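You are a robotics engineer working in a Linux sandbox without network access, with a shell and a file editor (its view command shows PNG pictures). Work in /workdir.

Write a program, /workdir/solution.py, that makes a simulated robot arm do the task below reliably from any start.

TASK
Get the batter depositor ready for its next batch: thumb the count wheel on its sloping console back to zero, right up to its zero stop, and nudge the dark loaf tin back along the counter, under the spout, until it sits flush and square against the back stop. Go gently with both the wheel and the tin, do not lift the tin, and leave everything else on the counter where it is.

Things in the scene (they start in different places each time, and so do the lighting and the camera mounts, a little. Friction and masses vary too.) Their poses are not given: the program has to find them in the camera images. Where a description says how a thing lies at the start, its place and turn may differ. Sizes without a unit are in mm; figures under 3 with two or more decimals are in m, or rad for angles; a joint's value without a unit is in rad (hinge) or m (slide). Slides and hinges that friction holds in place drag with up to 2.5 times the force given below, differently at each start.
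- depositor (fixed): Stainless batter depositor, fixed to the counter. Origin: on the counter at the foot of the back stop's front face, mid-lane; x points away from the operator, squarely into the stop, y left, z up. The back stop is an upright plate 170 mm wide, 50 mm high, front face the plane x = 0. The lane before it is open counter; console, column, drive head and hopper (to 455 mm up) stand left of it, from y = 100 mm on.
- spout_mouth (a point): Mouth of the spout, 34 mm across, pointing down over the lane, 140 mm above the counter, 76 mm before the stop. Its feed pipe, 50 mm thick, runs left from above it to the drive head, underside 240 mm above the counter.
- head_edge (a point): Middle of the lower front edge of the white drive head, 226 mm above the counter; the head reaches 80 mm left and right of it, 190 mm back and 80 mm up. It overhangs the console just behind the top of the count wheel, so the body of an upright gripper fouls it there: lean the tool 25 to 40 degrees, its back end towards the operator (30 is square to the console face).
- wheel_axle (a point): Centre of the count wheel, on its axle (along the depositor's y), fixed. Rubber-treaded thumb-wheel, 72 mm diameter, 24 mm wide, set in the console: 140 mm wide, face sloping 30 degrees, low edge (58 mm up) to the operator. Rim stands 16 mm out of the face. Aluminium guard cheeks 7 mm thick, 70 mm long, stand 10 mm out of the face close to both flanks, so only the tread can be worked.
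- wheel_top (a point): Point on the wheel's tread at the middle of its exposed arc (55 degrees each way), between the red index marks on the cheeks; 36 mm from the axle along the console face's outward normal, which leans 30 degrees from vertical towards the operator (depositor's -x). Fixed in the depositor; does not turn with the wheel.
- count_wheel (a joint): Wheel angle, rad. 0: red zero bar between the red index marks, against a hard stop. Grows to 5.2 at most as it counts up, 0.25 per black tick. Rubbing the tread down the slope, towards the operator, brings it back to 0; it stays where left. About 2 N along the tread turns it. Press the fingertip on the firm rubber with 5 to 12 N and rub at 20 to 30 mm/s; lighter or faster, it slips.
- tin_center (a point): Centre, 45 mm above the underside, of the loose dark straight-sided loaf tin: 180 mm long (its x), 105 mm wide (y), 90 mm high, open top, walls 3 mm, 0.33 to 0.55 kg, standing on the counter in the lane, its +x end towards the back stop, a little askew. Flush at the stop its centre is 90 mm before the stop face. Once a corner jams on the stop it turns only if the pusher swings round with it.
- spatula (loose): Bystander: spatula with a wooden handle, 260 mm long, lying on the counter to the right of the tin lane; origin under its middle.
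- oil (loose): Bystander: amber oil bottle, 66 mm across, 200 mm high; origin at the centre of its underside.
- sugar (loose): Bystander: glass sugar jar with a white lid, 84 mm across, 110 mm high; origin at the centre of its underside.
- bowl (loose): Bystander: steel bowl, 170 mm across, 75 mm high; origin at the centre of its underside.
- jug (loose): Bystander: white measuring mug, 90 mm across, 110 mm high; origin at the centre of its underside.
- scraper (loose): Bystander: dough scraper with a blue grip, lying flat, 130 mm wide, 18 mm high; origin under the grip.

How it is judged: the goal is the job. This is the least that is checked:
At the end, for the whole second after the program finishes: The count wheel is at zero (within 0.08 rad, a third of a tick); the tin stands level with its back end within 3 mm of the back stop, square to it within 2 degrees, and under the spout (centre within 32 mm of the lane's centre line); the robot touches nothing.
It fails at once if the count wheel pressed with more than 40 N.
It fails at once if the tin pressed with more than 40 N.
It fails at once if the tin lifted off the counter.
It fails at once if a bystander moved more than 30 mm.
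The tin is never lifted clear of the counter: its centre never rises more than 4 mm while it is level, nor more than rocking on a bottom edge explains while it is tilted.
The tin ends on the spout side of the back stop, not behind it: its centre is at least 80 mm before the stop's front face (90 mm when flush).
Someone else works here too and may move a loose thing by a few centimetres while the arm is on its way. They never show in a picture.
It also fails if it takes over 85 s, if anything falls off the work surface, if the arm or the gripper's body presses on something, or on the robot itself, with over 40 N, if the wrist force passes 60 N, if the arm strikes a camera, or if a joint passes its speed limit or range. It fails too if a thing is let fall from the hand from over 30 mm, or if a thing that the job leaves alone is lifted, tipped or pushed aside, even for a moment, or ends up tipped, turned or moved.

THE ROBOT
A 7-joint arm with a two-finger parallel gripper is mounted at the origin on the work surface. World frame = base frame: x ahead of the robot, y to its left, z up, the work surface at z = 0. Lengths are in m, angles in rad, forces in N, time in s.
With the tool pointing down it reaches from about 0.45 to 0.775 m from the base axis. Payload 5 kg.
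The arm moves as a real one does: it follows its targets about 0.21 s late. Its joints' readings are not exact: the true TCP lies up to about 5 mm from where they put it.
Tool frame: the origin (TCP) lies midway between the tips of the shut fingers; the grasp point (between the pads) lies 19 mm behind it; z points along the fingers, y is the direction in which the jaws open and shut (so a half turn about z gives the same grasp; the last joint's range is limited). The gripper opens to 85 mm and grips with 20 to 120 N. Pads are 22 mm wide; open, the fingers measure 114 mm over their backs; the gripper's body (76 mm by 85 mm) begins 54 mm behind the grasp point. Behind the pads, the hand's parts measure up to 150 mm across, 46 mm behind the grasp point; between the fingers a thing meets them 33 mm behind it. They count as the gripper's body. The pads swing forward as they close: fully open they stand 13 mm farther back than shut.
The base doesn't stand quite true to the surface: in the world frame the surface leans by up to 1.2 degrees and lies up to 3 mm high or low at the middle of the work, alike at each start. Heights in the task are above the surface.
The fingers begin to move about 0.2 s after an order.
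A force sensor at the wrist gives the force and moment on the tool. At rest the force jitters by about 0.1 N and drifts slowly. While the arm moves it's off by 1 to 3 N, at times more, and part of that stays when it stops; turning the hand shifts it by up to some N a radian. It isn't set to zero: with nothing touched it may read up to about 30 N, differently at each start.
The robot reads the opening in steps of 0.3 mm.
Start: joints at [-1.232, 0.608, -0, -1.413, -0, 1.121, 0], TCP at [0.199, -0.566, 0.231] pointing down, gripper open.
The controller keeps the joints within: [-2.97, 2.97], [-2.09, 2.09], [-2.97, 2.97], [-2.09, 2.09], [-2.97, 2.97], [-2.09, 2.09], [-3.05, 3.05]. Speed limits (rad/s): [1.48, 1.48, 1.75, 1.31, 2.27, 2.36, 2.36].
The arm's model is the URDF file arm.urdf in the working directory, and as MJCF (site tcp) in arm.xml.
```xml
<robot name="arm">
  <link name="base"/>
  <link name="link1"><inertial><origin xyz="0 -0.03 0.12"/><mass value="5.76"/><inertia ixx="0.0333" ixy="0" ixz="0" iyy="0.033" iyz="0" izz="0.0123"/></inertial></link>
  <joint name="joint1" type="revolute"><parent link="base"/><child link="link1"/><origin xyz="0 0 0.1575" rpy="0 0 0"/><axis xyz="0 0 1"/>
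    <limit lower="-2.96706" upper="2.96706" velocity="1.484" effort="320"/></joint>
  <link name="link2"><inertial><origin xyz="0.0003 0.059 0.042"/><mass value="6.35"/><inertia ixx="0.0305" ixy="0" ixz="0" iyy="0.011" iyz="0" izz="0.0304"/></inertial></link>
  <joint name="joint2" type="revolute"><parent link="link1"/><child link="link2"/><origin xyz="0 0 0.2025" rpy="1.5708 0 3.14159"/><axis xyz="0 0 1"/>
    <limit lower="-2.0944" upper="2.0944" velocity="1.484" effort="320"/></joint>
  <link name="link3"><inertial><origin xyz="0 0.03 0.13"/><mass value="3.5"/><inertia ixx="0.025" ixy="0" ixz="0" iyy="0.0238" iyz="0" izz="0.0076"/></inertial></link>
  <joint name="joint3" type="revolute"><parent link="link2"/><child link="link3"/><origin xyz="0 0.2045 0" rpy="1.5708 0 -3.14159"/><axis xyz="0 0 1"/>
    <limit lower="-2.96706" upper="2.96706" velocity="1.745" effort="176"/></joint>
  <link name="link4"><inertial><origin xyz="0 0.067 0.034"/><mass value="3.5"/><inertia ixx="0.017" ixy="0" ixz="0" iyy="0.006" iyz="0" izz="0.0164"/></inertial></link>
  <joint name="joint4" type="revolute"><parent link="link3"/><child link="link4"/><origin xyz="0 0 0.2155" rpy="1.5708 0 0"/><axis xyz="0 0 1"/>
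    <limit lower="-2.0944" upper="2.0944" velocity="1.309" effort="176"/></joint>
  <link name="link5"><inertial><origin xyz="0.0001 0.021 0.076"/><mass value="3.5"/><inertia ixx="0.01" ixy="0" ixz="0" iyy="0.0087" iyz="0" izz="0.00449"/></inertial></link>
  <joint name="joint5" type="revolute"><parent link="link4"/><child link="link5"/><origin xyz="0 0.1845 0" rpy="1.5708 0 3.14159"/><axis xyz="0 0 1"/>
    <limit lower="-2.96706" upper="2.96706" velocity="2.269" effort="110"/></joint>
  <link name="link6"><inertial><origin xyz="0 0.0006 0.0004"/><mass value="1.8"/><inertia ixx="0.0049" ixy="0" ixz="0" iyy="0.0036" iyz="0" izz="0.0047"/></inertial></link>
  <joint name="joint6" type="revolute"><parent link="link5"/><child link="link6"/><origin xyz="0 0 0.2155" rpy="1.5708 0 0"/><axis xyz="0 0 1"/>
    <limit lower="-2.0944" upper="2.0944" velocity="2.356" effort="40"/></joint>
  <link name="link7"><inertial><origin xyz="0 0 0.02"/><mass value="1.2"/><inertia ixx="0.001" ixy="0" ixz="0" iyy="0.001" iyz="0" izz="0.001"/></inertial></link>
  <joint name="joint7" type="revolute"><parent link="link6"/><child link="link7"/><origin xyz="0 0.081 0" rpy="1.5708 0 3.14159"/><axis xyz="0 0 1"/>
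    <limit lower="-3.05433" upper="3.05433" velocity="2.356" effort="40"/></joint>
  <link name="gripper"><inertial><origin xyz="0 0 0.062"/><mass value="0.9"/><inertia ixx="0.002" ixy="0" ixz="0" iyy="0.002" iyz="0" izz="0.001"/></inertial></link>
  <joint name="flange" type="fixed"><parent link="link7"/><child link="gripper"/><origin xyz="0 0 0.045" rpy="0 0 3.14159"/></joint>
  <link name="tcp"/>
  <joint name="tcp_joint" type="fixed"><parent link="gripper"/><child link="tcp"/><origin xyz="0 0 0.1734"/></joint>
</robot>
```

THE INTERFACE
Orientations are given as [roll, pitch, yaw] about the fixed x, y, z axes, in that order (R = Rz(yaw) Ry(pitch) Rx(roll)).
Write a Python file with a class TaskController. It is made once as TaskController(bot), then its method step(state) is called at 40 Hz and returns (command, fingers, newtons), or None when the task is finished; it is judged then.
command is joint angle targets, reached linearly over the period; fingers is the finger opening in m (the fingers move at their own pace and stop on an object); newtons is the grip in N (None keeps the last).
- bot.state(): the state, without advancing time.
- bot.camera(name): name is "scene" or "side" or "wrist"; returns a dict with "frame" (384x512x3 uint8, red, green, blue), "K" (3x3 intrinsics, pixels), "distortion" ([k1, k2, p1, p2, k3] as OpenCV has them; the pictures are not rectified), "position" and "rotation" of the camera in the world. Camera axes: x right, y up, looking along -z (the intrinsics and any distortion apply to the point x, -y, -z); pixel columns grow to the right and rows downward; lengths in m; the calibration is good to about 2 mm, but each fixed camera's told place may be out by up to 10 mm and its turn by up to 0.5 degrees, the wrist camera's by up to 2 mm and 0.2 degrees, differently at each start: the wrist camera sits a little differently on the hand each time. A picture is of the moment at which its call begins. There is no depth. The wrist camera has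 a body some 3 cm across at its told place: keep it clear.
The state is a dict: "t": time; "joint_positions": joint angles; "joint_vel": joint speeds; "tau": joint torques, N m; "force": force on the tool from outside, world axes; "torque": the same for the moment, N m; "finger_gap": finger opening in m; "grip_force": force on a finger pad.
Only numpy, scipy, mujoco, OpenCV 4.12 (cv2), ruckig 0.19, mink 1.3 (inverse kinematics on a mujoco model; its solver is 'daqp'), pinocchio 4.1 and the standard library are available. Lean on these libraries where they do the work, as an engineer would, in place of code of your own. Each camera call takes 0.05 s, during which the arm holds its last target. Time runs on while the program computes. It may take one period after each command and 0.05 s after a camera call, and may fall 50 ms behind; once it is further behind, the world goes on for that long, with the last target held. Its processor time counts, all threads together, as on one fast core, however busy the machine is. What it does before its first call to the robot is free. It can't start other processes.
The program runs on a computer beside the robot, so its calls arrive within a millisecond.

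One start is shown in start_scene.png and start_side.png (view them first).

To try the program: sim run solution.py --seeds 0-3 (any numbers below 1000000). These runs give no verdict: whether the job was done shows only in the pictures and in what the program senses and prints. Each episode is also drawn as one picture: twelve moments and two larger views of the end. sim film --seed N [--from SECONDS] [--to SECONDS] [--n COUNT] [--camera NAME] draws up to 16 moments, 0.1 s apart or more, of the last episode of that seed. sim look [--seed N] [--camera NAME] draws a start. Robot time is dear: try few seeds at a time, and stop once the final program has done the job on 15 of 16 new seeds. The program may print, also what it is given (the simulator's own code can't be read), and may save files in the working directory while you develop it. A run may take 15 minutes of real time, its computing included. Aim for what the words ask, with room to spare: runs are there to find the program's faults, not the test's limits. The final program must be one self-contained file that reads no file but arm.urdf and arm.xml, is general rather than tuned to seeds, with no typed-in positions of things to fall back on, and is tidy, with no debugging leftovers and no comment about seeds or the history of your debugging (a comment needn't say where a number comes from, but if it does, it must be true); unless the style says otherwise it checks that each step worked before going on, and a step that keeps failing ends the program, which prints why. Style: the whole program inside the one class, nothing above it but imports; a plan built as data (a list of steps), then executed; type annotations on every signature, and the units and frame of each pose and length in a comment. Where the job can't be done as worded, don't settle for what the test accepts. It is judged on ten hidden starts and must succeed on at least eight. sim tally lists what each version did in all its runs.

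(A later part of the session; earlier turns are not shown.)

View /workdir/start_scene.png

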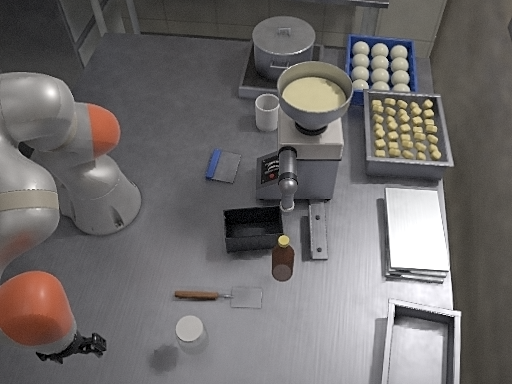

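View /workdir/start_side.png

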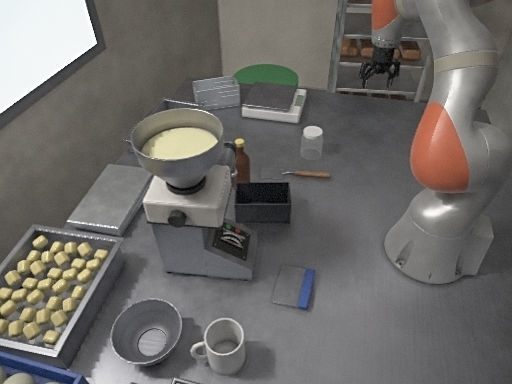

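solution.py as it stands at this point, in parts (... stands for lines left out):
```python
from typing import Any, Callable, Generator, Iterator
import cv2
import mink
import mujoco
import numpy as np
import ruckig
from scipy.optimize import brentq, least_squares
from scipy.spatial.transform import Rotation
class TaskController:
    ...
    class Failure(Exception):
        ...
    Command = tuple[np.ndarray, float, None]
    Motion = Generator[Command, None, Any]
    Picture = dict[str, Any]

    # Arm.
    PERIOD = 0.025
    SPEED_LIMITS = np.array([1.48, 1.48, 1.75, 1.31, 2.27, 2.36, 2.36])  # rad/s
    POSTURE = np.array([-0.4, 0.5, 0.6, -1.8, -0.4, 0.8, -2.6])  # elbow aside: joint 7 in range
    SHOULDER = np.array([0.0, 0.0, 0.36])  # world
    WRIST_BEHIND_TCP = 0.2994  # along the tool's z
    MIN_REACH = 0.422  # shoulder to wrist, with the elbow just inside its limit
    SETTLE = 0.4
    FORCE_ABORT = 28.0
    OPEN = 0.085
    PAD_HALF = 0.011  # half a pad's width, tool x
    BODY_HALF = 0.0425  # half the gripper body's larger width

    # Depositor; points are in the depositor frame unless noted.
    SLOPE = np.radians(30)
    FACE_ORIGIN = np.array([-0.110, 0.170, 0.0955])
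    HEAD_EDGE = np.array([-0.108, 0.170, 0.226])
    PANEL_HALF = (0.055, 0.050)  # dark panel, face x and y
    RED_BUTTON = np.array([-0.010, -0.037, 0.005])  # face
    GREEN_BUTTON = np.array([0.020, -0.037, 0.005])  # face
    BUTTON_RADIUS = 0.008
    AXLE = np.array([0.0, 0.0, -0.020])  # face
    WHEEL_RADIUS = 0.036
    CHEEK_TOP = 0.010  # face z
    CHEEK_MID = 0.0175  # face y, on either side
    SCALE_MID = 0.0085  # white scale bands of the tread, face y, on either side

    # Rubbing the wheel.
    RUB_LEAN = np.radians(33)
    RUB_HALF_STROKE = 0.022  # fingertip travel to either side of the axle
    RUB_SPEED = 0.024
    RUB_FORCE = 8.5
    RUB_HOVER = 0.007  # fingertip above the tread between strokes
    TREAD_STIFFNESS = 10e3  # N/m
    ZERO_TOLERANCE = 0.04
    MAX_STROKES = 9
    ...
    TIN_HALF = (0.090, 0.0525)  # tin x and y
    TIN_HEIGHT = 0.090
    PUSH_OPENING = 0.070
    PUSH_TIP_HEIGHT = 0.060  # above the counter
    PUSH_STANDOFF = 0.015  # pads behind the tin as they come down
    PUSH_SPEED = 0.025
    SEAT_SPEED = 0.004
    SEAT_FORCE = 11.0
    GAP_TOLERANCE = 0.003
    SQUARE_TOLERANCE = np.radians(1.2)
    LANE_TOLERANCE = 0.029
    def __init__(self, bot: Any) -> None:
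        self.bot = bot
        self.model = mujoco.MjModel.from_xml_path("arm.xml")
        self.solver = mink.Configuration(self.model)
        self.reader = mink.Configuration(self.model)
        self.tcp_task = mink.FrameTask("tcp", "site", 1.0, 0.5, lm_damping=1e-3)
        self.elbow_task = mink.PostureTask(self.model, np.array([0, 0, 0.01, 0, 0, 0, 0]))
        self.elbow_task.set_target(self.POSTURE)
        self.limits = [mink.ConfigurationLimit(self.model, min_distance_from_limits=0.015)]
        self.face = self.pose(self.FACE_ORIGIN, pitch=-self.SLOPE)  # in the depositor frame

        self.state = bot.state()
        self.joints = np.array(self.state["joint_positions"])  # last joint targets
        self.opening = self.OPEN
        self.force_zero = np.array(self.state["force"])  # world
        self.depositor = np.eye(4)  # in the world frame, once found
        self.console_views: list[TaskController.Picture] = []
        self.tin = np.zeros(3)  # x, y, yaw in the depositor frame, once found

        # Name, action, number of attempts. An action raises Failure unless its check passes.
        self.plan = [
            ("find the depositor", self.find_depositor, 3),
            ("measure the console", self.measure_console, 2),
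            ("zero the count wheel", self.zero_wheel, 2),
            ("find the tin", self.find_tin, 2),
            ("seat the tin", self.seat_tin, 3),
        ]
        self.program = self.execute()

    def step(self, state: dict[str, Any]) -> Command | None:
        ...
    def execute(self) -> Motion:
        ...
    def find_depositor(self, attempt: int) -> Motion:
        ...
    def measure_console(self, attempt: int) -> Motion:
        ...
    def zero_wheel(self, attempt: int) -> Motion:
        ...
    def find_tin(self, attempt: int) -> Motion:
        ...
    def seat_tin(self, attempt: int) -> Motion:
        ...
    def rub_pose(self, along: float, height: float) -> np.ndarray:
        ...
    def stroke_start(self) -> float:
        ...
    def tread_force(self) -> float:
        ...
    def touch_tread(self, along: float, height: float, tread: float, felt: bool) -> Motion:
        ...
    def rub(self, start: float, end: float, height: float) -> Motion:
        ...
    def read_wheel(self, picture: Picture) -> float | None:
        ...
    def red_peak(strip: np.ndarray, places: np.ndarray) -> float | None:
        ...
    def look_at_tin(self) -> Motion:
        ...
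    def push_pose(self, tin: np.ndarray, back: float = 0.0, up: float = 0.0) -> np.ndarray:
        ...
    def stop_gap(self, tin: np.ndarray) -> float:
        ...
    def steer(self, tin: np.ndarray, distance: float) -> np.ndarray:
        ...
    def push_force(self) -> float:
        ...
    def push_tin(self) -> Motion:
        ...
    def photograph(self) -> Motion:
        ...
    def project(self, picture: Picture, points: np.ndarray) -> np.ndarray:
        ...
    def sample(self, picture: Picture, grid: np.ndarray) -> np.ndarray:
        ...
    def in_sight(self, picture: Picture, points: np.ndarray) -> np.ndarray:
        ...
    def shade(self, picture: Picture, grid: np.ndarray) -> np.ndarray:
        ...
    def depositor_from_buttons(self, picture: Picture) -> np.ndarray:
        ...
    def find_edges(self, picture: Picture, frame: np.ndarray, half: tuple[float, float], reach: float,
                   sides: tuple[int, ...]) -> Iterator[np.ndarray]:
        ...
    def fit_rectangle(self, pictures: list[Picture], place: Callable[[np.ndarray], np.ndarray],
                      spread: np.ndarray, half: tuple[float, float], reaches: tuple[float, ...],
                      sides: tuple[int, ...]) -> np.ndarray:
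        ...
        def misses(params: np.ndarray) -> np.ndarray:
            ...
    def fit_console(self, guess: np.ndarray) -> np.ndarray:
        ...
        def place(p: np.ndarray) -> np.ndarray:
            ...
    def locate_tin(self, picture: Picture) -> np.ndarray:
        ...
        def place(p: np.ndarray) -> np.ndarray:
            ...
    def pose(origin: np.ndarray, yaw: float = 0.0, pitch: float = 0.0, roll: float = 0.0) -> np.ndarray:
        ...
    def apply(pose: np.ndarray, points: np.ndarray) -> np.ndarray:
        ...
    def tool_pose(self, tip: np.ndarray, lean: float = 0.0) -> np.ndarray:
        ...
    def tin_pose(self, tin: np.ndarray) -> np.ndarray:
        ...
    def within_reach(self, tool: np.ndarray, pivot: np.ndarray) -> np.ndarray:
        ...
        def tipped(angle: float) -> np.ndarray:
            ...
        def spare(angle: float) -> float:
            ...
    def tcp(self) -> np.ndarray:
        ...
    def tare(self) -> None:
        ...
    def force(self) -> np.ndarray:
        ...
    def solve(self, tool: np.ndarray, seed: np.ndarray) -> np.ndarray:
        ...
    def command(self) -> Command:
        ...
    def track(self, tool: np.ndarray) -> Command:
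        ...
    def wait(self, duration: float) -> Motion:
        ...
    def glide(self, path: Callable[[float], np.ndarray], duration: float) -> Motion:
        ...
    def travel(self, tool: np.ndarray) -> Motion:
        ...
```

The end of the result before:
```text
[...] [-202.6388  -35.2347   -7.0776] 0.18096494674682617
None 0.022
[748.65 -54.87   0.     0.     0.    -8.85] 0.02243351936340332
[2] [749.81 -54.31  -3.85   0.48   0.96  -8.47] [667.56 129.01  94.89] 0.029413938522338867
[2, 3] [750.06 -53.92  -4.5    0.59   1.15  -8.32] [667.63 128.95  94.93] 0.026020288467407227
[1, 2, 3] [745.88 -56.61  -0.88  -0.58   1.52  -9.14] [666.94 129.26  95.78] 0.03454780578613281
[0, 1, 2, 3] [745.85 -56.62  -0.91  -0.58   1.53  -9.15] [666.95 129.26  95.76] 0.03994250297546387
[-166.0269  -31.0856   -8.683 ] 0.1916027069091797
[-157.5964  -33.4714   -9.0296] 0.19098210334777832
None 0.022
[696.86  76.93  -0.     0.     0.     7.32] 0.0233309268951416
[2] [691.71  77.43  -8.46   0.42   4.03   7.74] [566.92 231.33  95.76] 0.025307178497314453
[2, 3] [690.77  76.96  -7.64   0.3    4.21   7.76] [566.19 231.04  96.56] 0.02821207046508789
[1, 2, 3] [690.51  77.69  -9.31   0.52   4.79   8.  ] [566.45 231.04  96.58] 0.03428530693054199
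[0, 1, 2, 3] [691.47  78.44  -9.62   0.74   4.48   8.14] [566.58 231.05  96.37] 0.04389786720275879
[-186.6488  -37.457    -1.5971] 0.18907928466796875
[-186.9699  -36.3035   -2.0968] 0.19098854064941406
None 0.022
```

```bash
cd /workdir; cat > dev/calib_tail.py <<'E'

import pickle, time
Base=TaskController
class TaskController(Base):
    def __init__(s,bot):
        super().__init__(bot); s.plan=[s.plan[0],('cal',s.cal,1)]
    def cal(s,a):
        V=list(s.console_views)
        yaw=np.arctan2(s.depositor[1,0],s.depositor[0,0]);c=s.apply(s.depositor,s.FACE_ORIGIN)
        s.depositor=s.pose(c,yaw)@s.pose(-s.FACE_ORIGIN)
        for d,l,y in [((-.06,0,.14),.3,0),((-.06,.07,.16),.25,-.5),((-.06,-.07,.16),.25,.5),((-.06,0,.20),.0,0),((-.025,0,.06),.55,0),((-.075,-.17,.165),0,0),((-.075,-.13,.25),.15,0)]:
            tip=s.FACE_ORIGIN+d
            yield from s.travel(s.within_reach(s.pose(tip,yaw=y,pitch=np.pi-l),tip))
            V.append((yield from s.photograph()))
            if l>.5:
                tip=s.FACE_ORIGIN+[-.08,0,.16];yield from s.travel(s.within_reach(s.tool_pose(tip,.2),tip))
        pickle.dump(V,open(f'data/cal_{int(time.time()*1000)}.pkl','wb'))
E
cat solution.py dev/calib_tail.py > dev/calib.py; sim run dev/calib.py --seeds 4-5; python -c "
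from dev.u import *
I=[[c['image'] for c in pickle.load(open(f,'rb'))] for f in sorted(glob.glob('data/cal*'))]
cv2.imwrite('z.png',cv2.vconcat([cv2.hconcat(i[k:k+4]) for i in I for k in (0,4)])[...,::-1].astype('u1'))
"
```

View /workdir/z.png

```text
seed 4: ran (1.3 s)
  peaks (forces smoothed over 0.04 s; joint_speed as a share of its limit): {'wrist_N': 0.03, 'joint_speed': 0.0}
  printed:
    find the depositor, attempt 1: a pose is out of the arm's reach
    find the depositor, attempt 2: a pose is out of the arm's reach
    find the depositor, attempt 3: a pose is out of the arm's reach
    Stopped: could not find the depositor.
seed 5: ran (1.3 s)
  peaks (forces smoothed over 0.04 s; joint_speed as a share of its limit): {'wrist_N': 0.03, 'joint_speed': 0.0}
  printed:
    find the depositor, attempt 1: a pose is out of the arm's reach
    find the depositor, attempt 2: a pose is out of the arm's reach
    find the depositor, attempt 3: a pose is out of the arm's reach
    Stopped: could not find the depositor.
2 run
Traceback (most recent call last):
  File "<string>", line 4, in <module>
    cv2.imwrite('z.png',cv2.vconcat([cv2.hconcat(i[k:k+4]) for i in I for k in (0,4)])[...,::-1].astype('u1'))
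                        ~~~~~~~~~~~~~~~~~~~~~~~~~~~~~~~~~~~~~~~~~~~~~~~~~~~~~~~~~~~~~~^^^^^^^^^^
TypeError: 'NoneType' object is not subscriptable
```

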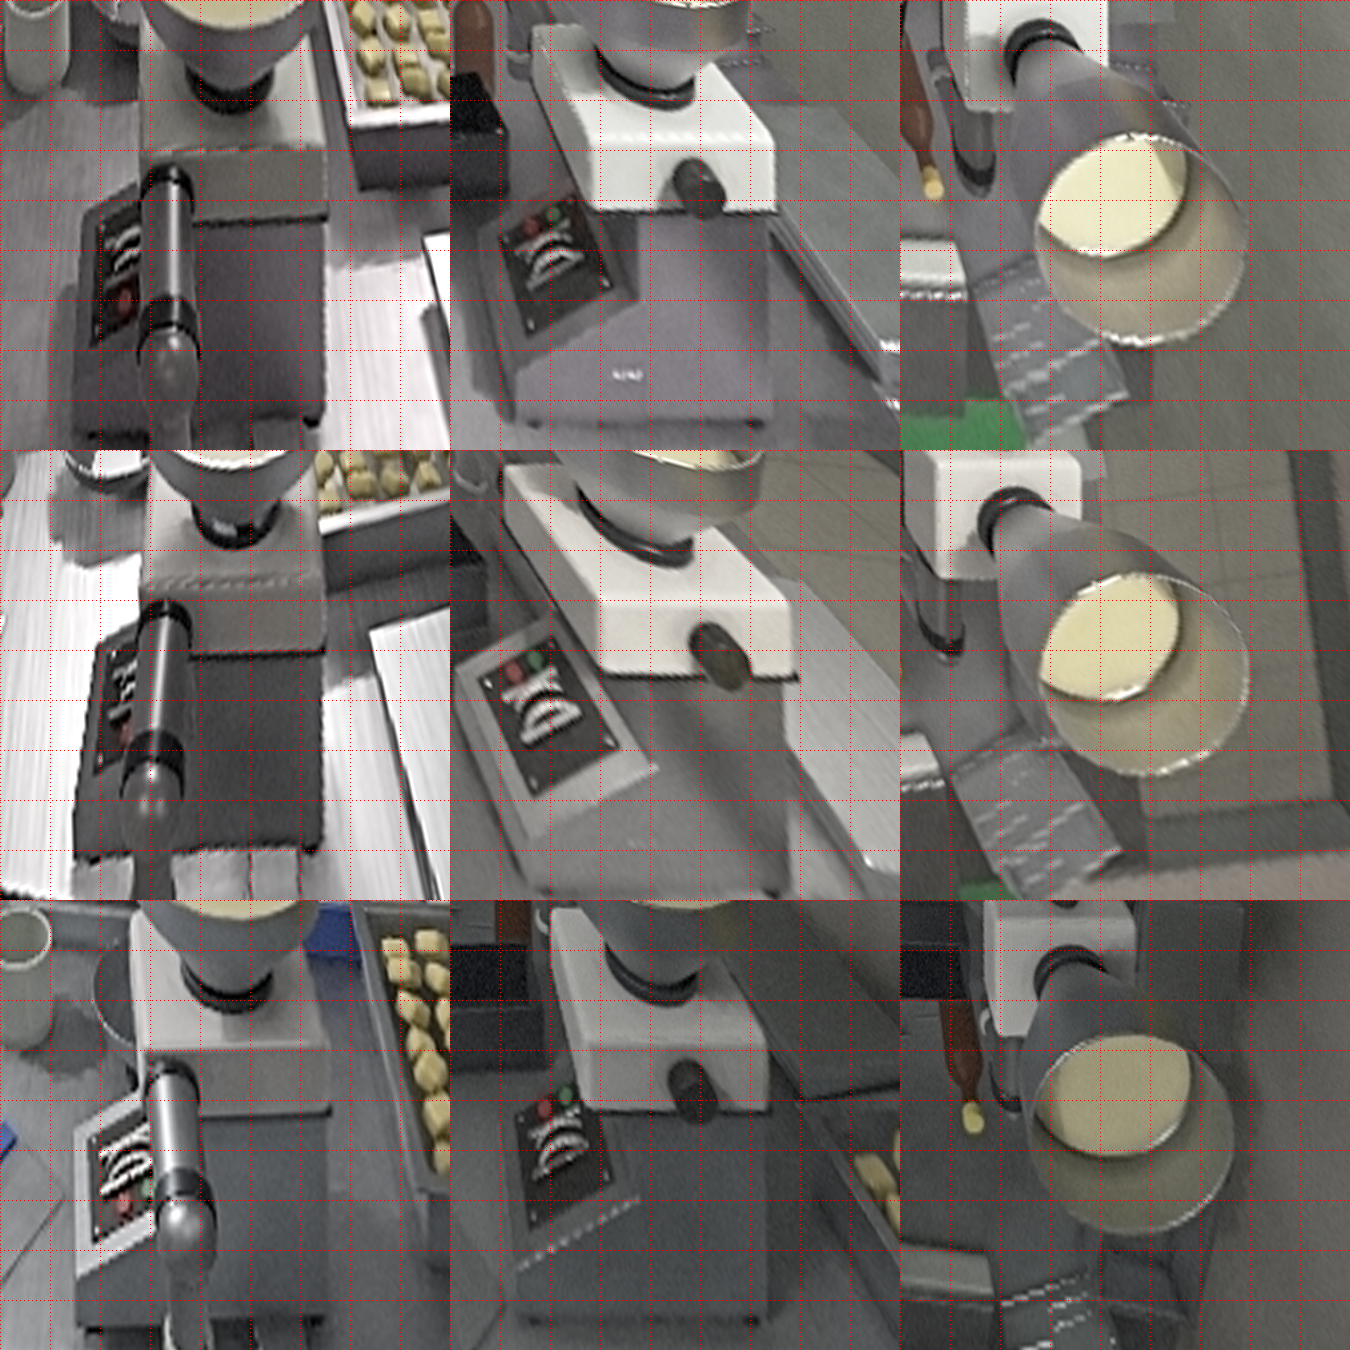

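```bash
cd /workdir; cat > dev/iktest.py <<'E'
from dev.off import *
s=mk()
def T(n,t):
    try: q=s.solve(t,s.POSTURE)
    except s.Failure: q=s.solver.q;n+=' FAIL'
    print(n,q.round(2),np.linalg.norm(s.tcp_task.compute_error(s.solver)).round(4))
for p in (.15,.4,-.1): T('survey',s.pose(np.zeros(3),yaw=p)@s.tool_pose(np.array([0.43, 0.0, 0.36]), lean=0.3))
E
python -m dev.iktest
```

```text
survey FAIL [-1.38  0.24  1.71 -1.99 -0.34  0.95 -2.82] 0.0538
survey FAIL [-1.32  0.11  1.82 -2.   -0.18  0.91 -2.96] 0.0379
survey FAIL [-1.49  0.34  1.66 -2.   -0.51  0.95 -2.66] 0.0475
```

```bash
cd /workdir; sed -i 's/np.array(\[0, 0, 0.01, 0, 0, 0, 0\])/0.003 * np.array([1, 1, 1, 0, 0.5, 0, 1])/' solution.py
cat >> dev/iktest.py <<'E'
rng=np.random.default_rng(0);Q={};t0=time.time();N=0
for i in range(150):
    s.depositor=s.pose(np.array([rng.uniform(.68,.78),rng.uniform(-.08,.1),0]),rng.uniform(-.2,.2))
    tin=np.array([rng.uniform(-.23,-.16),rng.uniform(-.04,.04),rng.uniform(-.3,.3)])
    a=s.FACE_ORIGIN + [-0.055, 0.0, 0.125];b=np.array([-.185,0,.26]);c=s.FACE_ORIGIN + [-0.09, -0.03, 0.13]
    for n,f in dict(con=lambda:s.within_reach(s.tool_pose(a,.3),a),pre=lambda:s.rub_pose(0,.035),st=lambda:s.rub_pose(s.stroke_start(),.01),en=lambda:s.rub_pose(-.022,.007),via=lambda:s.within_reach(s.tool_pose(c,.15),c),look=lambda:s.within_reach(s.tool_pose(b),b),up=lambda:s.push_pose(tin,.015,.055),dn=lambda:s.push_pose(tin,.015),home=lambda:s.push_pose(np.array([-.09,0,0]))).items():
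        try: t=f();q=s.solve(t,s.POSTURE);N+=1
        except s.Failure as e: print(n,e,show(s.depositor),tin);continue
        z=s.depositor[:3,:3].T@t[:3,2]
        Q.setdefault(n,[]).append(np.r_[q,np.degrees(np.arctan2(z[0],-z[2])),1e3*np.linalg.norm(s.tcp_task.compute_error(s.solver)),s.stroke_start()*1e3 if n=='st' else 0])
for n,q in Q.items(): print(n,np.min(q,0).round(2),np.max(q,0).round(2))
print((time.time()-t0)/N)
E
python -m dev.iktest
```

```text
survey [-1.31  0.62  1.95 -1.99 -0.77  1.19 -2.44] 0.0001
survey [-1.09  0.57  1.94 -1.99 -0.73  1.16 -2.47] 0.0001
survey [-1.53  0.66  1.96 -1.99 -0.81  1.23 -2.4 ] 0.0001
con [-0.48  0.34  0.55 -2.01 -0.7   0.61 -2.85 17.19  0.    0.  ] [ 0.18  0.78  0.72 -1.3  -0.41  1.02 -1.96 17.19  0.05  0.  ]
pre [-0.25  0.48 -0.35 -2.06 -1.67 -0.01 -2.63 24.18  0.06  0.  ] [ 0.67  0.85  0.79 -1.49 -0.37  0.77 -1.29 33.    0.26  0.  ]
st [-0.12  0.52 -0.35 -2.06 -1.66 -0.03 -2.7  27.21  0.11 10.  ] [ 0.73  0.91  0.74 -1.4  -0.3   0.74 -1.35 33.    0.23 22.  ]
en [-0.14  0.54 -0.47 -2.06 -1.77 -0.09 -2.82 22.14  0.08  0.  ] [ 0.94  0.91  0.81 -1.5  -0.02  0.79 -1.18 33.    0.22  0.  ]
via [-0.55  0.33  0.59 -1.96 -0.55  0.79 -2.98  8.59  0.    0.  ] [ 0.11  0.74  0.75 -1.33 -0.31  1.11 -2.09  8.59  0.04  0.  ]
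look [-0.91  0.43  0.61 -1.72 -0.65  1.1  -3.04  0.    0.    0.  ] [-0.17  0.74  1.08 -1.36 -0.28  1.29 -2.46  0.    0.09  0.  ]
up [ -1.24   0.51   0.48  -2.06  -1.11   0.67  -3.04 -14.96   0.     0.  ] [-0.04  1.03  1.27 -1.75 -0.23  1.16 -2.13  0.    0.19  0.  ]
dn [ -1.15   0.63   0.39  -2.06  -1.12   0.56  -3.04 -15.56   0.01   0.  ] [ 0.03  1.02  1.07 -1.76 -0.3   0.99 -2.09  0.    0.2   0.  ]
home [-0.64  0.74  0.48 -1.86 -0.65  0.68 -3.04  0.    0.01  0.  ] [-0.1   0.92  0.63 -1.5  -0.51  0.88 -2.33  0.    0.04  0.  ]
0.0008213267502961335
```

```bash
cd /workdir; sed -i 's/\[-0.4, 0.5, 0.6, -1.8, -0.4, 0.8, -2.6\]/[-0.55, 0.7, 0.85, -1.8, -0.9, 0.8, -2.2]/; s/np.array(\[0.43, 0.0, 0.36\]), lean=0.3/np.array([0.47, 0.0, 0.33]), lean=0.2/' solution.py dev/iktest.py; python -m dev.iktest
cat solution.py dev/calib_tail.py > dev/calib.py; sim run dev/calib.py --seeds 4-5; python -c "
from dev.u import *
I=[[c['image'] for c in pickle.load(open(f,'rb'))] for f in sorted(glob.glob('data/cal*'))]
cv2.imwrite('z.png',cv2.vconcat([cv2.hconcat(i[k:k+4]) for i in I for k in (0,4)])[...,::-1].astype('u1'))
"
```

View /workdir/z.png

```text
survey [-1.05  0.54  1.59 -1.87 -0.67  1.16 -2.56] 0.0001
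survey [-0.8   0.54  1.59 -1.87 -0.67  1.15 -2.56] 0.0001
survey [-0.91  0.15  0.89 -1.87 -0.15  0.98 -3.01] 0.0001
con [-0.76  0.49  0.9  -2.01 -0.98  0.72 -2.57 17.19  0.    0.  ] [ 0.02  0.89  1.12 -1.3  -0.76  1.15 -1.81 17.19  0.04  0.  ]
pre [-0.53  0.6   0.77 -2.06 -1.75  0.35 -2.13 24.18  0.02  0.  ] [ 0.04  0.99  1.04 -1.49 -1.18  1.01 -1.29 33.    0.1   0.  ]
st [-0.61  0.66  0.78 -2.06 -1.79  0.41 -1.89 27.21  0.06 10.  ] [ 0.04  1.04  1.   -1.41 -1.44  0.98 -1.35 33.    0.1  22.  ]
en [-0.57  0.67  0.76 -2.06 -1.91  0.38 -2.05 22.14  0.04  0.  ] [ 0.04  1.06  1.07 -1.5  -1.27  1.03 -1.22 33.    0.1   0.  ]
via [-0.86  0.53  0.93 -1.96 -0.83  0.91 -2.69  8.59  0.    0.  ] [-0.06  0.86  1.2  -1.33 -0.66  1.22 -1.93  8.59  0.05  0.  ]
look [-0.99  0.57  0.99 -1.72 -0.73  1.18 -3.    0.    0.01  0.  ] [-0.35  0.83  1.19 -1.36 -0.54  1.36 -2.28  0.    0.05  0.  ]
up [ -1.24   0.62   0.82  -2.06  -1.11   0.77  -3.04 -14.96   0.     0.  ] [-0.27  1.03  1.27 -1.75 -0.5   1.16 -1.9   0.    0.13  0.  ]
dn [ -1.15   0.74   0.73  -2.06  -1.12   0.68  -3.04 -15.56   0.     0.  ] [-0.22  1.02  1.08 -1.76 -0.61  0.99 -1.82  0.    0.12  0.  ]
home [-0.83  0.86  0.81 -1.86 -0.94  0.82 -2.86  0.    0.01  0.  ] [-0.29  1.05  0.91 -1.5  -0.85  1.02 -2.09  0.    0.05  0.  ]
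0.0006885940057260019
seed 4: ran (16.4 s)
  peaks (forces smoothed over 0.04 s; joint_speed as a share of its limit): {'wrist_N': 2.14, 'joint_speed': 0.65}
  printed:
    Done: the wheel is at zero and the tin is against the stop.
seed 5: ran (17.47 s)
  peaks (forces smoothed over 0.04 s; joint_speed as a share of its limit): {'wrist_N': 2.14, 'joint_speed': 0.65}
  printed:
    find the depositor, attempt 1: the console's buttons are not in sight
    Done: the wheel is at zero and the tin is against the stop.
seed 4 drawn, picture: /workdir/pics/film_8_4.png
seed 5 drawn, picture: /workdir/pics/film_8_5.png
2 run
```

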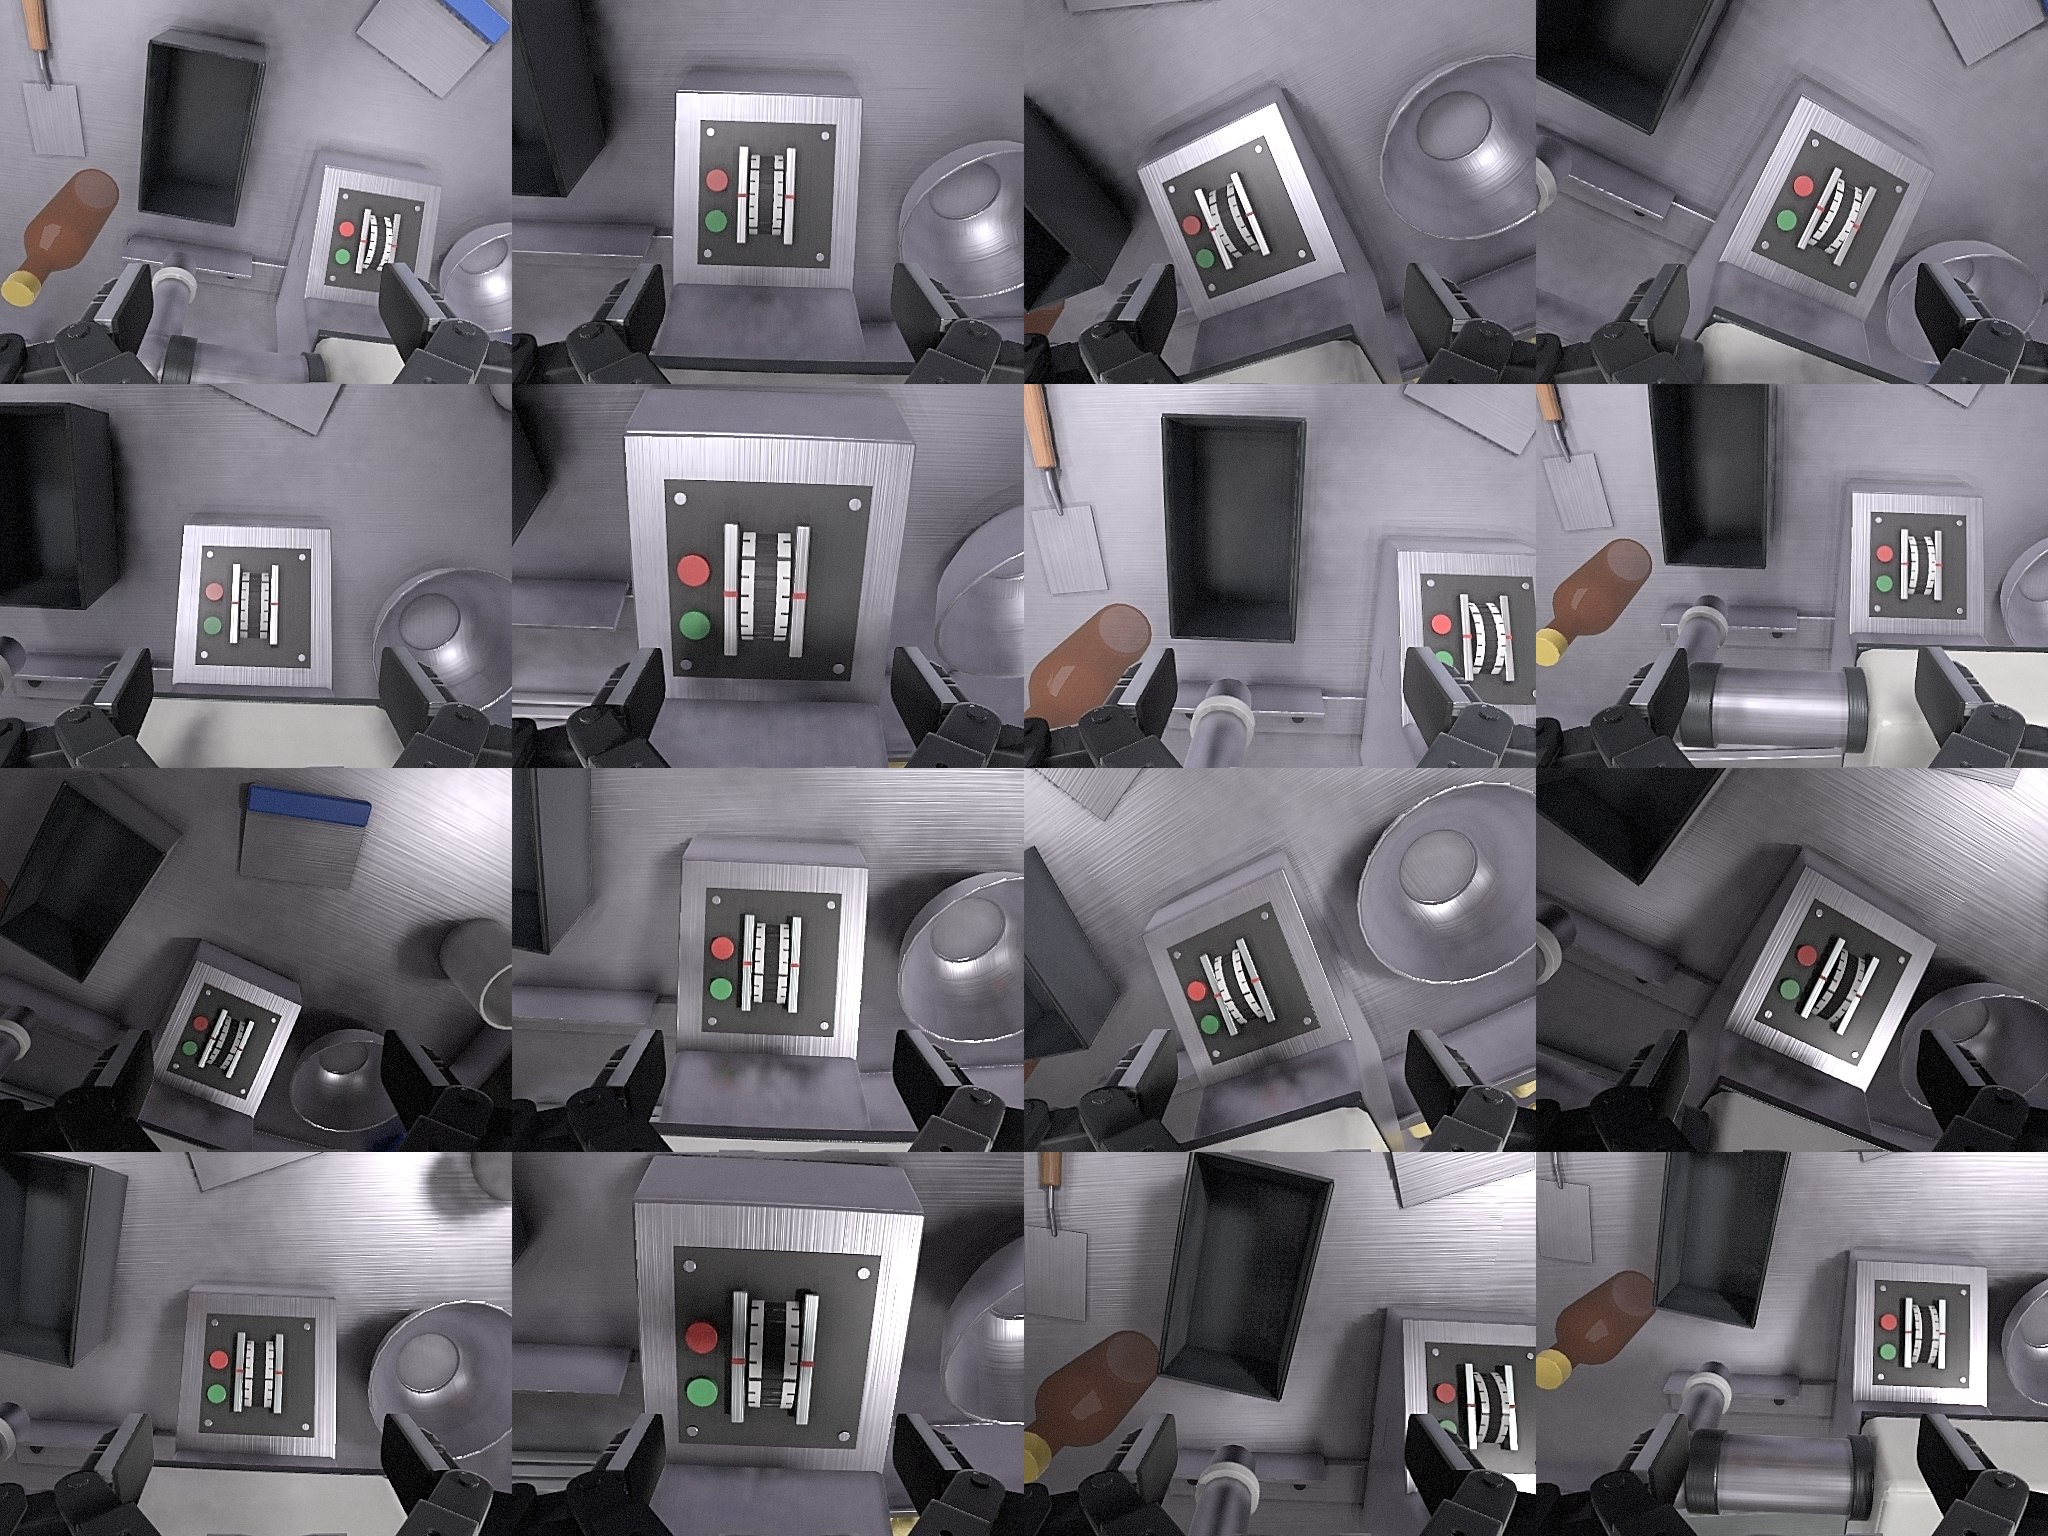

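```bash
cd /workdir; cat > dev/bundle.py <<'E'
from dev.off import *
from scipy.optimize import least_squares
rows=[]
for lin in (0,1):
 for f in sorted(glob.glob('data/cal*')):
    V=pickle.load(open(f,'rb'));s=mk()
    if lin: s.shade=lambda p,g: s.sample(p,g).mean(-1)/80
    g=s.depositor_from_buttons(V[1]);s.console_views=V[1:6];g=s.fit_console(g);F0=g@s.face
    E=[(i,e) for i,v in enumerate(V) for e in s.find_edges(v,F0,s.PANEL_HALF,.003,(0,1,2,3))]
    idx=np.array([i for i,e in E]);E=np.array([e for i,e in E])
    CP=np.array([V[i]['pose'] for i in idx]);loc=np.einsum('nji,nj->ni',CP[:,:3,:3],E[:,3])
    out=np.cross(E[:,1],[0,0,1])
    def res(p):
        F=F0@s.pose(p[:3],*p[3:6]);C=CP@s.pose(p[8:11],*p[11:14])
        P=s.apply(F,E[:,0]+out*[p[6],p[7],0]);d=E[:,1]@F[:3,:3].T
        n=np.cross(d,np.einsum('nij,nj->ni',C[:,:3,:3],loc))
        return np.r_[np.sum((P-C[:,:3,3])*n,1)/np.linalg.norm(n,axis=1)/.0002,p[8:11]/.001,p[11:14]/.002]
    r=least_squares(res,np.zeros(14),loss='soft_l1',x_scale=.001);p=r.x
    F=F0@s.pose(p[:3],*p[3:6]);D=F@np.linalg.inv(s.face)
    print(lin,show(D),show(F)[:3],'dims',p[6:8]*1e3,'cam',p[8:11]*1e3,np.degrees(p[11:14]),np.median(abs(r.fun))*.2)
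    if lin:
        s.depositor=D;row=[]
        for v in (6,7,3,4):
            W=dict(V[v],pose=V[v]['pose']@s.pose(p[8:11],*p[11:14]))
            if v>5: print('tin',s.locate_tin(W)*[1e3,1e3,57.3])
            X,Y=np.meshgrid(np.arange(-.06,.04,.00025),np.arange(.11,-.11,-.00025));im=s.sample(W,s.apply(D,np.stack([X,Y,X*0+.05],-1)))*1.4
            im[::6,240]=(255,0,0);im[100,::6]=(255,0,0);im[780,::6]=(255,0,0);row.append(im)
        X,Y=np.meshgrid(np.arange(-.05,.05,.00025),np.arange(.11,-.11,-.00025));im=s.sample(dict(V[5],pose=V[5]['pose']@s.pose(p[8:11],*p[11:14])),s.apply(F,np.stack([X,Y,X*0+.009],-1)));im[::6,200]=(0,255,0);im[440,::6]=(0,255,0);row.append(im)
        rows.append(cv2.hconcat(row))
cv2.imwrite('z.png',np.clip(cv2.vconcat(rows),0,255)[...,::-1].astype('u1'))
E
python -m dev.bundle
```

View /workdir/z.png

```text
0 [707.38  48.34   3.48   0.52  -1.31  -1.61] [599.98 220.56  97.96] dims [-1.3189 -0.154 ] cam [ 0.7326 -1.4817 -1.4021] [-0.2432 -0.281  -0.2906] 0.14026757782431368
0 [733.96  49.73   5.48   0.23  -1.15  -4.09] [634.43 226.88  99.44] dims [-1.4421 -0.361 ] cam [-0.2209  0.0295  0.1006] [-0.5179 -0.2087 -0.3569] 0.12935509553654498
1 [707.19  48.34   3.32   0.52  -1.24  -1.61] [599.9  220.56  97.94] dims [-1.1495  0.0299] cam [ 0.8672 -1.6659 -1.5925] [-0.2394 -0.3068 -0.3069] 0.15603815605563076
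tin [-189.0532  -36.9198   -0.3577]
tin [-188.964   -36.857    -0.4081]
1 [733.74  49.77   5.35   0.25  -0.98  -4.05] [634.34 226.81  99.68] dims [-1.239  -0.1309] cam [-0.2444  0.0614 -0.4018] [-0.5372 -0.2213 -0.3617] 0.13064453965033174
tin [-202.3105  -36.5414  -10.1389]
tin [-202.1088  -36.3047  -10.0197]
```

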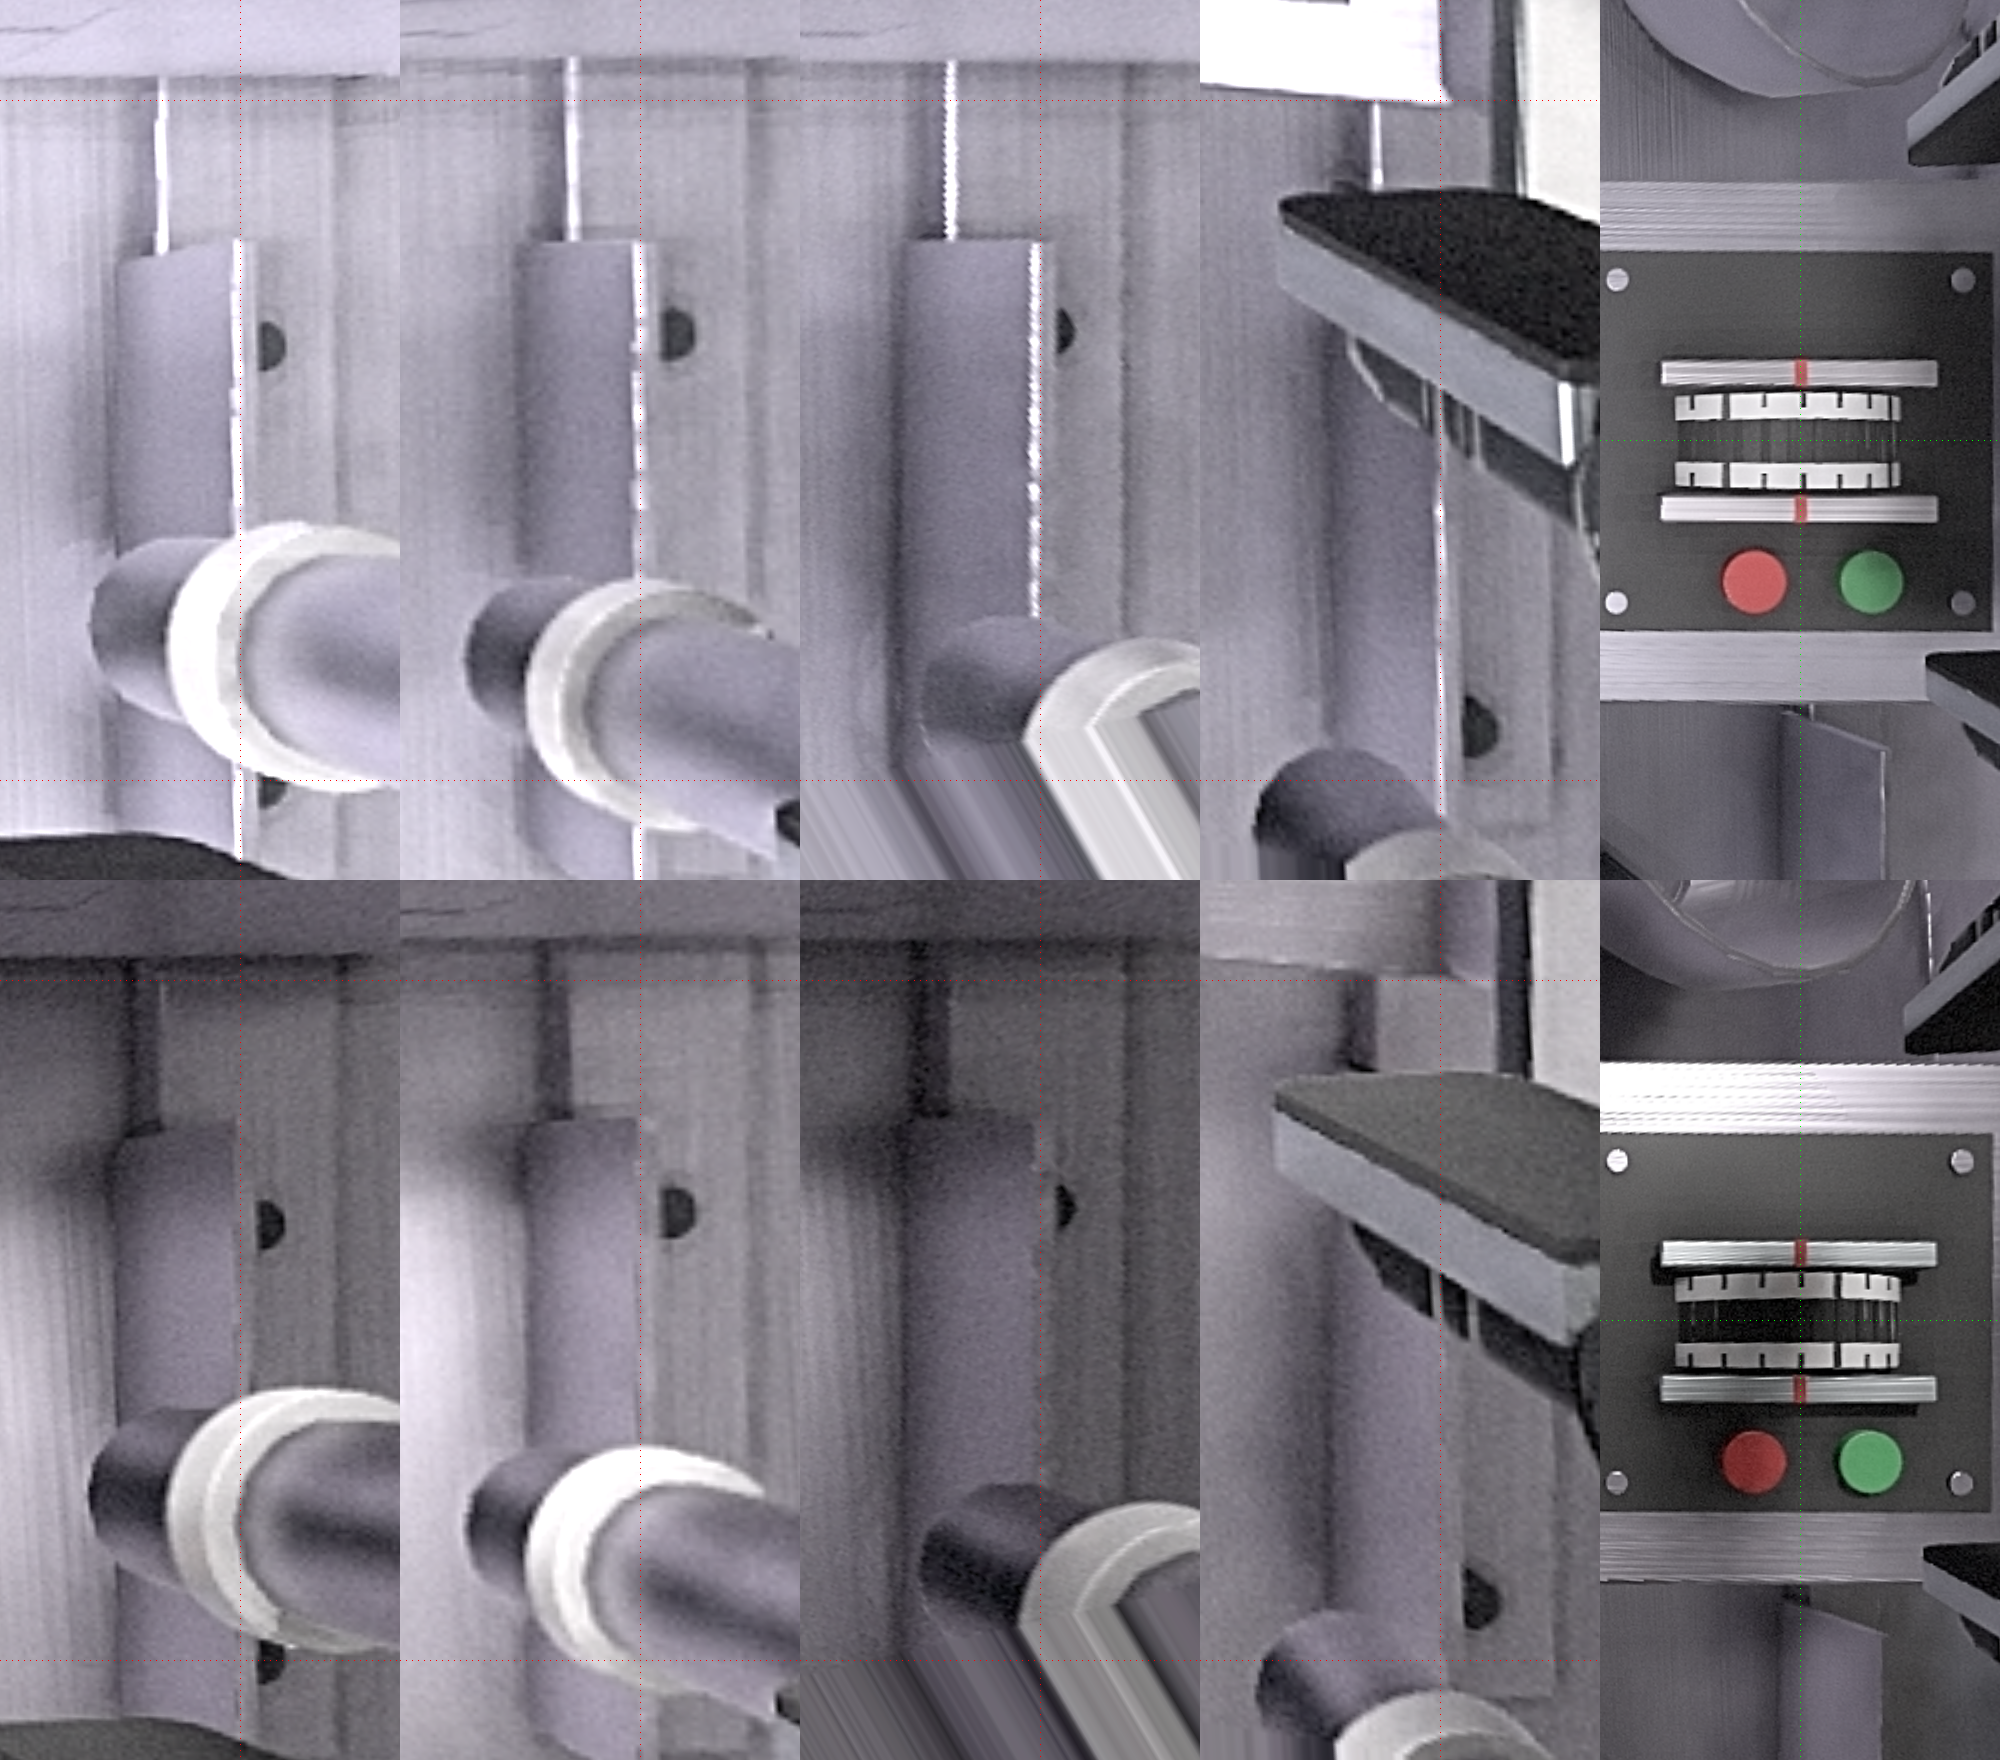

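```bash
cd /workdir; python - <<'E'
s=open('solution.py').read()
s=s.replace("[-0.110, 0.170, 0.0955]","[-0.1085, 0.205, 0.0965]").replace("[-0.108, 0.170, 0.226]","[-0.107, 0.205, 0.226]").replace("(0.055, 0.050)","(0.0537, 0.0498)")
s=s.replace("[-0.010, -0.037, 0.005]","[-0.011, -0.0355, 0.004]").replace("[0.020, -0.037, 0.005]","[0.018, -0.0355, 0.004]").replace("[0.0, 0.0, -0.020]","[0.0, 0.0, -0.021]").replace("CHEEK_TOP = 0.010","CHEEK_TOP = 0.009").replace("CHEEK_MID = 0.0175","CHEEK_MID = 0.017")
open('solution.py','w').write(s)
E
cat > dev/sub.py <<'E'
from dev.off import *
for f in sorted(glob.glob('data/cal*')):
    V=pickle.load(open(f,'rb'));s=mk()
    for S in ([0],[1],[0,1],[0,1,5],[1,2,3],[0,1,6],[0,1,7],[0,1,5,7],[0,1,2,3,5],range(8)):
        g=s.depositor_from_buttons(V[S[0]]);s.console_views=[V[i] for i in S];g=s.depositor=s.fit_console(g)
        print(S,show(g),show(g@s.face)[:3],(s.locate_tin(V[6])*[1e3,1e3,57.3]).round(2))
for f in sorted(glob.glob('data/p1*')):
    o=pickle.load(open(f,'rb'));s=mk();P=[pic(c) for c in o[2:6]]
    g=s.depositor_from_buttons(P[2])
    for V in ([2],[2,3],[1,2,3]):
        s.console_views=[P[i] for i in V];g=s.depositor=s.fit_console(g);print(V,show(g),show(g@s.face)[:3],(s.locate_tin(P[1])*[1e3,1e3,57.3]).round(2))
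E
python -m dev.sub
```

```text
[0] [704.47  16.    -4.58   0.93   0.07  -1.36] [600.94 221.92  95.37] [-190.49   -2.11   -0.83]
[1] [701.85  12.83   0.04   0.17  -0.04  -2.1 ] [600.87 221.39  97.07] [-185.71   -2.51   -0.13]
[0, 1] [703.45  14.18  -0.91   0.7   -0.54  -1.79] [600.43 221.3   97.07] [-187.03   -2.06   -0.37]
[0, 1, 5] [702.8   13.28   0.55   0.5   -0.62  -1.99] [600.38 221.1   97.67] [-186.3    -2.09   -0.17]
[1, 2, 3] [704.09  14.77  -1.18   0.89  -0.63  -1.63] [600.33 221.29  97.29] [-187.65   -1.85   -0.52]
[0, 1, 6] [703.59  13.96  -0.6    0.63  -0.67  -1.88] [600.7  221.37  96.88] [-186.98   -2.28   -0.28]
[0, 1, 7] [704.6   14.49   0.31   0.79  -1.27  -1.78] [600.31 221.49  97.2 ] [-187.54   -2.26   -0.31]
[0, 1, 5, 7] [703.27  13.49   1.2    0.5   -0.9   -1.95] [600.23 221.26  97.76] [-186.54   -2.19   -0.19]
[0, 1, 2, 3, 5] [704.12  14.39  -0.32   0.8   -0.84  -1.7 ] [600.26 221.2   97.43] [-187.47   -1.85   -0.42]
range(0, 8) [704.66  14.55   0.44   0.79  -1.23  -1.71] [600.17 221.39  97.42] [-187.65   -2.06   -0.39]
[0] [727.6   17.02  -6.07   0.98   0.15  -4.01] [633.85 227.42  94.18] [-203.92   -0.14  -10.68]
[1] [724.95  15.39   0.68   0.25  -0.09  -4.74] [633.56 228.25  97.89] [-199.32   -2.37   -9.87]
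[0, 1] [731.12  18.02  -5.05   1.46  -1.26  -3.94] [634.57 227.63  94.21] [-204.13   -0.63  -10.59]
[0, 1, 5] [730.57  17.02   0.17   1.19  -2.02  -4.16] [633.61 227.55  97.04] [-204.4    -0.56  -10.34]
[1, 2, 3] [727.24  16.78  -1.21   0.73  -0.46  -4.38] [633.82 228.28  97.03] [-201.17   -1.92  -10.22]
[0, 1, 6] [727.99  14.42   0.66   0.13  -1.54  -4.86] [634.69 227.89  94.67] [-200.89   -2.19   -9.71]
[0, 1, 7] [727.36  16.2    0.13   0.57  -0.86  -4.48] [633.67 228.2   97.02] [-200.82   -2.02  -10.06]
[0, 1, 5, 7] [726.27  15.06   2.5    0.25  -1.02  -4.74] [633.33 228.05  97.93] [-199.76   -2.09   -9.85]
[0, 1, 2, 3, 5] [728.22  16.49  -0.16   0.81  -1.15  -4.38] [633.63 227.95  97.05] [-201.44   -1.5   -10.27]
range(0, 8) [726.8   15.67   1.56   0.32  -0.98  -4.64] [633.55 228.36  97.34] [-201.98   -1.85  -10.11]
[2] [716.7  -83.18   0.21   0.25  -0.28   0.8 ] [604.9  119.87  97.07] [-187.24   -4.48   -6.31]
[2, 3] [718.42 -82.1   -0.27   0.47  -0.48   1.19] [604.89 119.8   96.99] [-188.58   -4.01   -6.79]
[1, 2, 3] [716.16 -84.01   3.2   -0.4   -0.1    0.87] [604.4  119.99  98.07] [-188.6    -4.16   -6.47]
[2] [744.1  -89.54   2.24   0.34  -1.65  -8.69] [665.01 129.35  96.79] [-166.62    3.     -9.66]
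[2, 3] [744.83 -89.14   1.68   0.45  -1.58  -8.51] [665.11 129.3   96.76] [-167.31    3.15   -9.9 ]
[1, 2, 3] [743.12 -90.19   3.02  -0.    -1.37  -8.82] [665.09 129.38  96.9 ] [-163.08    2.42   -9.59]
[2] [698.72  42.46   1.4    0.19   0.07   7.67] [563.99 230.83  98.74] [-188.75   -1.83   -1.86]
[2, 3] [698.24  42.17   2.45   0.1    0.06   7.72] [563.31 230.59  99.42] [-188.25   -1.57   -1.92]
[1, 2, 3] [699.85  44.27  -0.35   0.7    0.23   8.2 ] [563.78 230.59  99.07] [-190.25   -0.98   -2.38]
```

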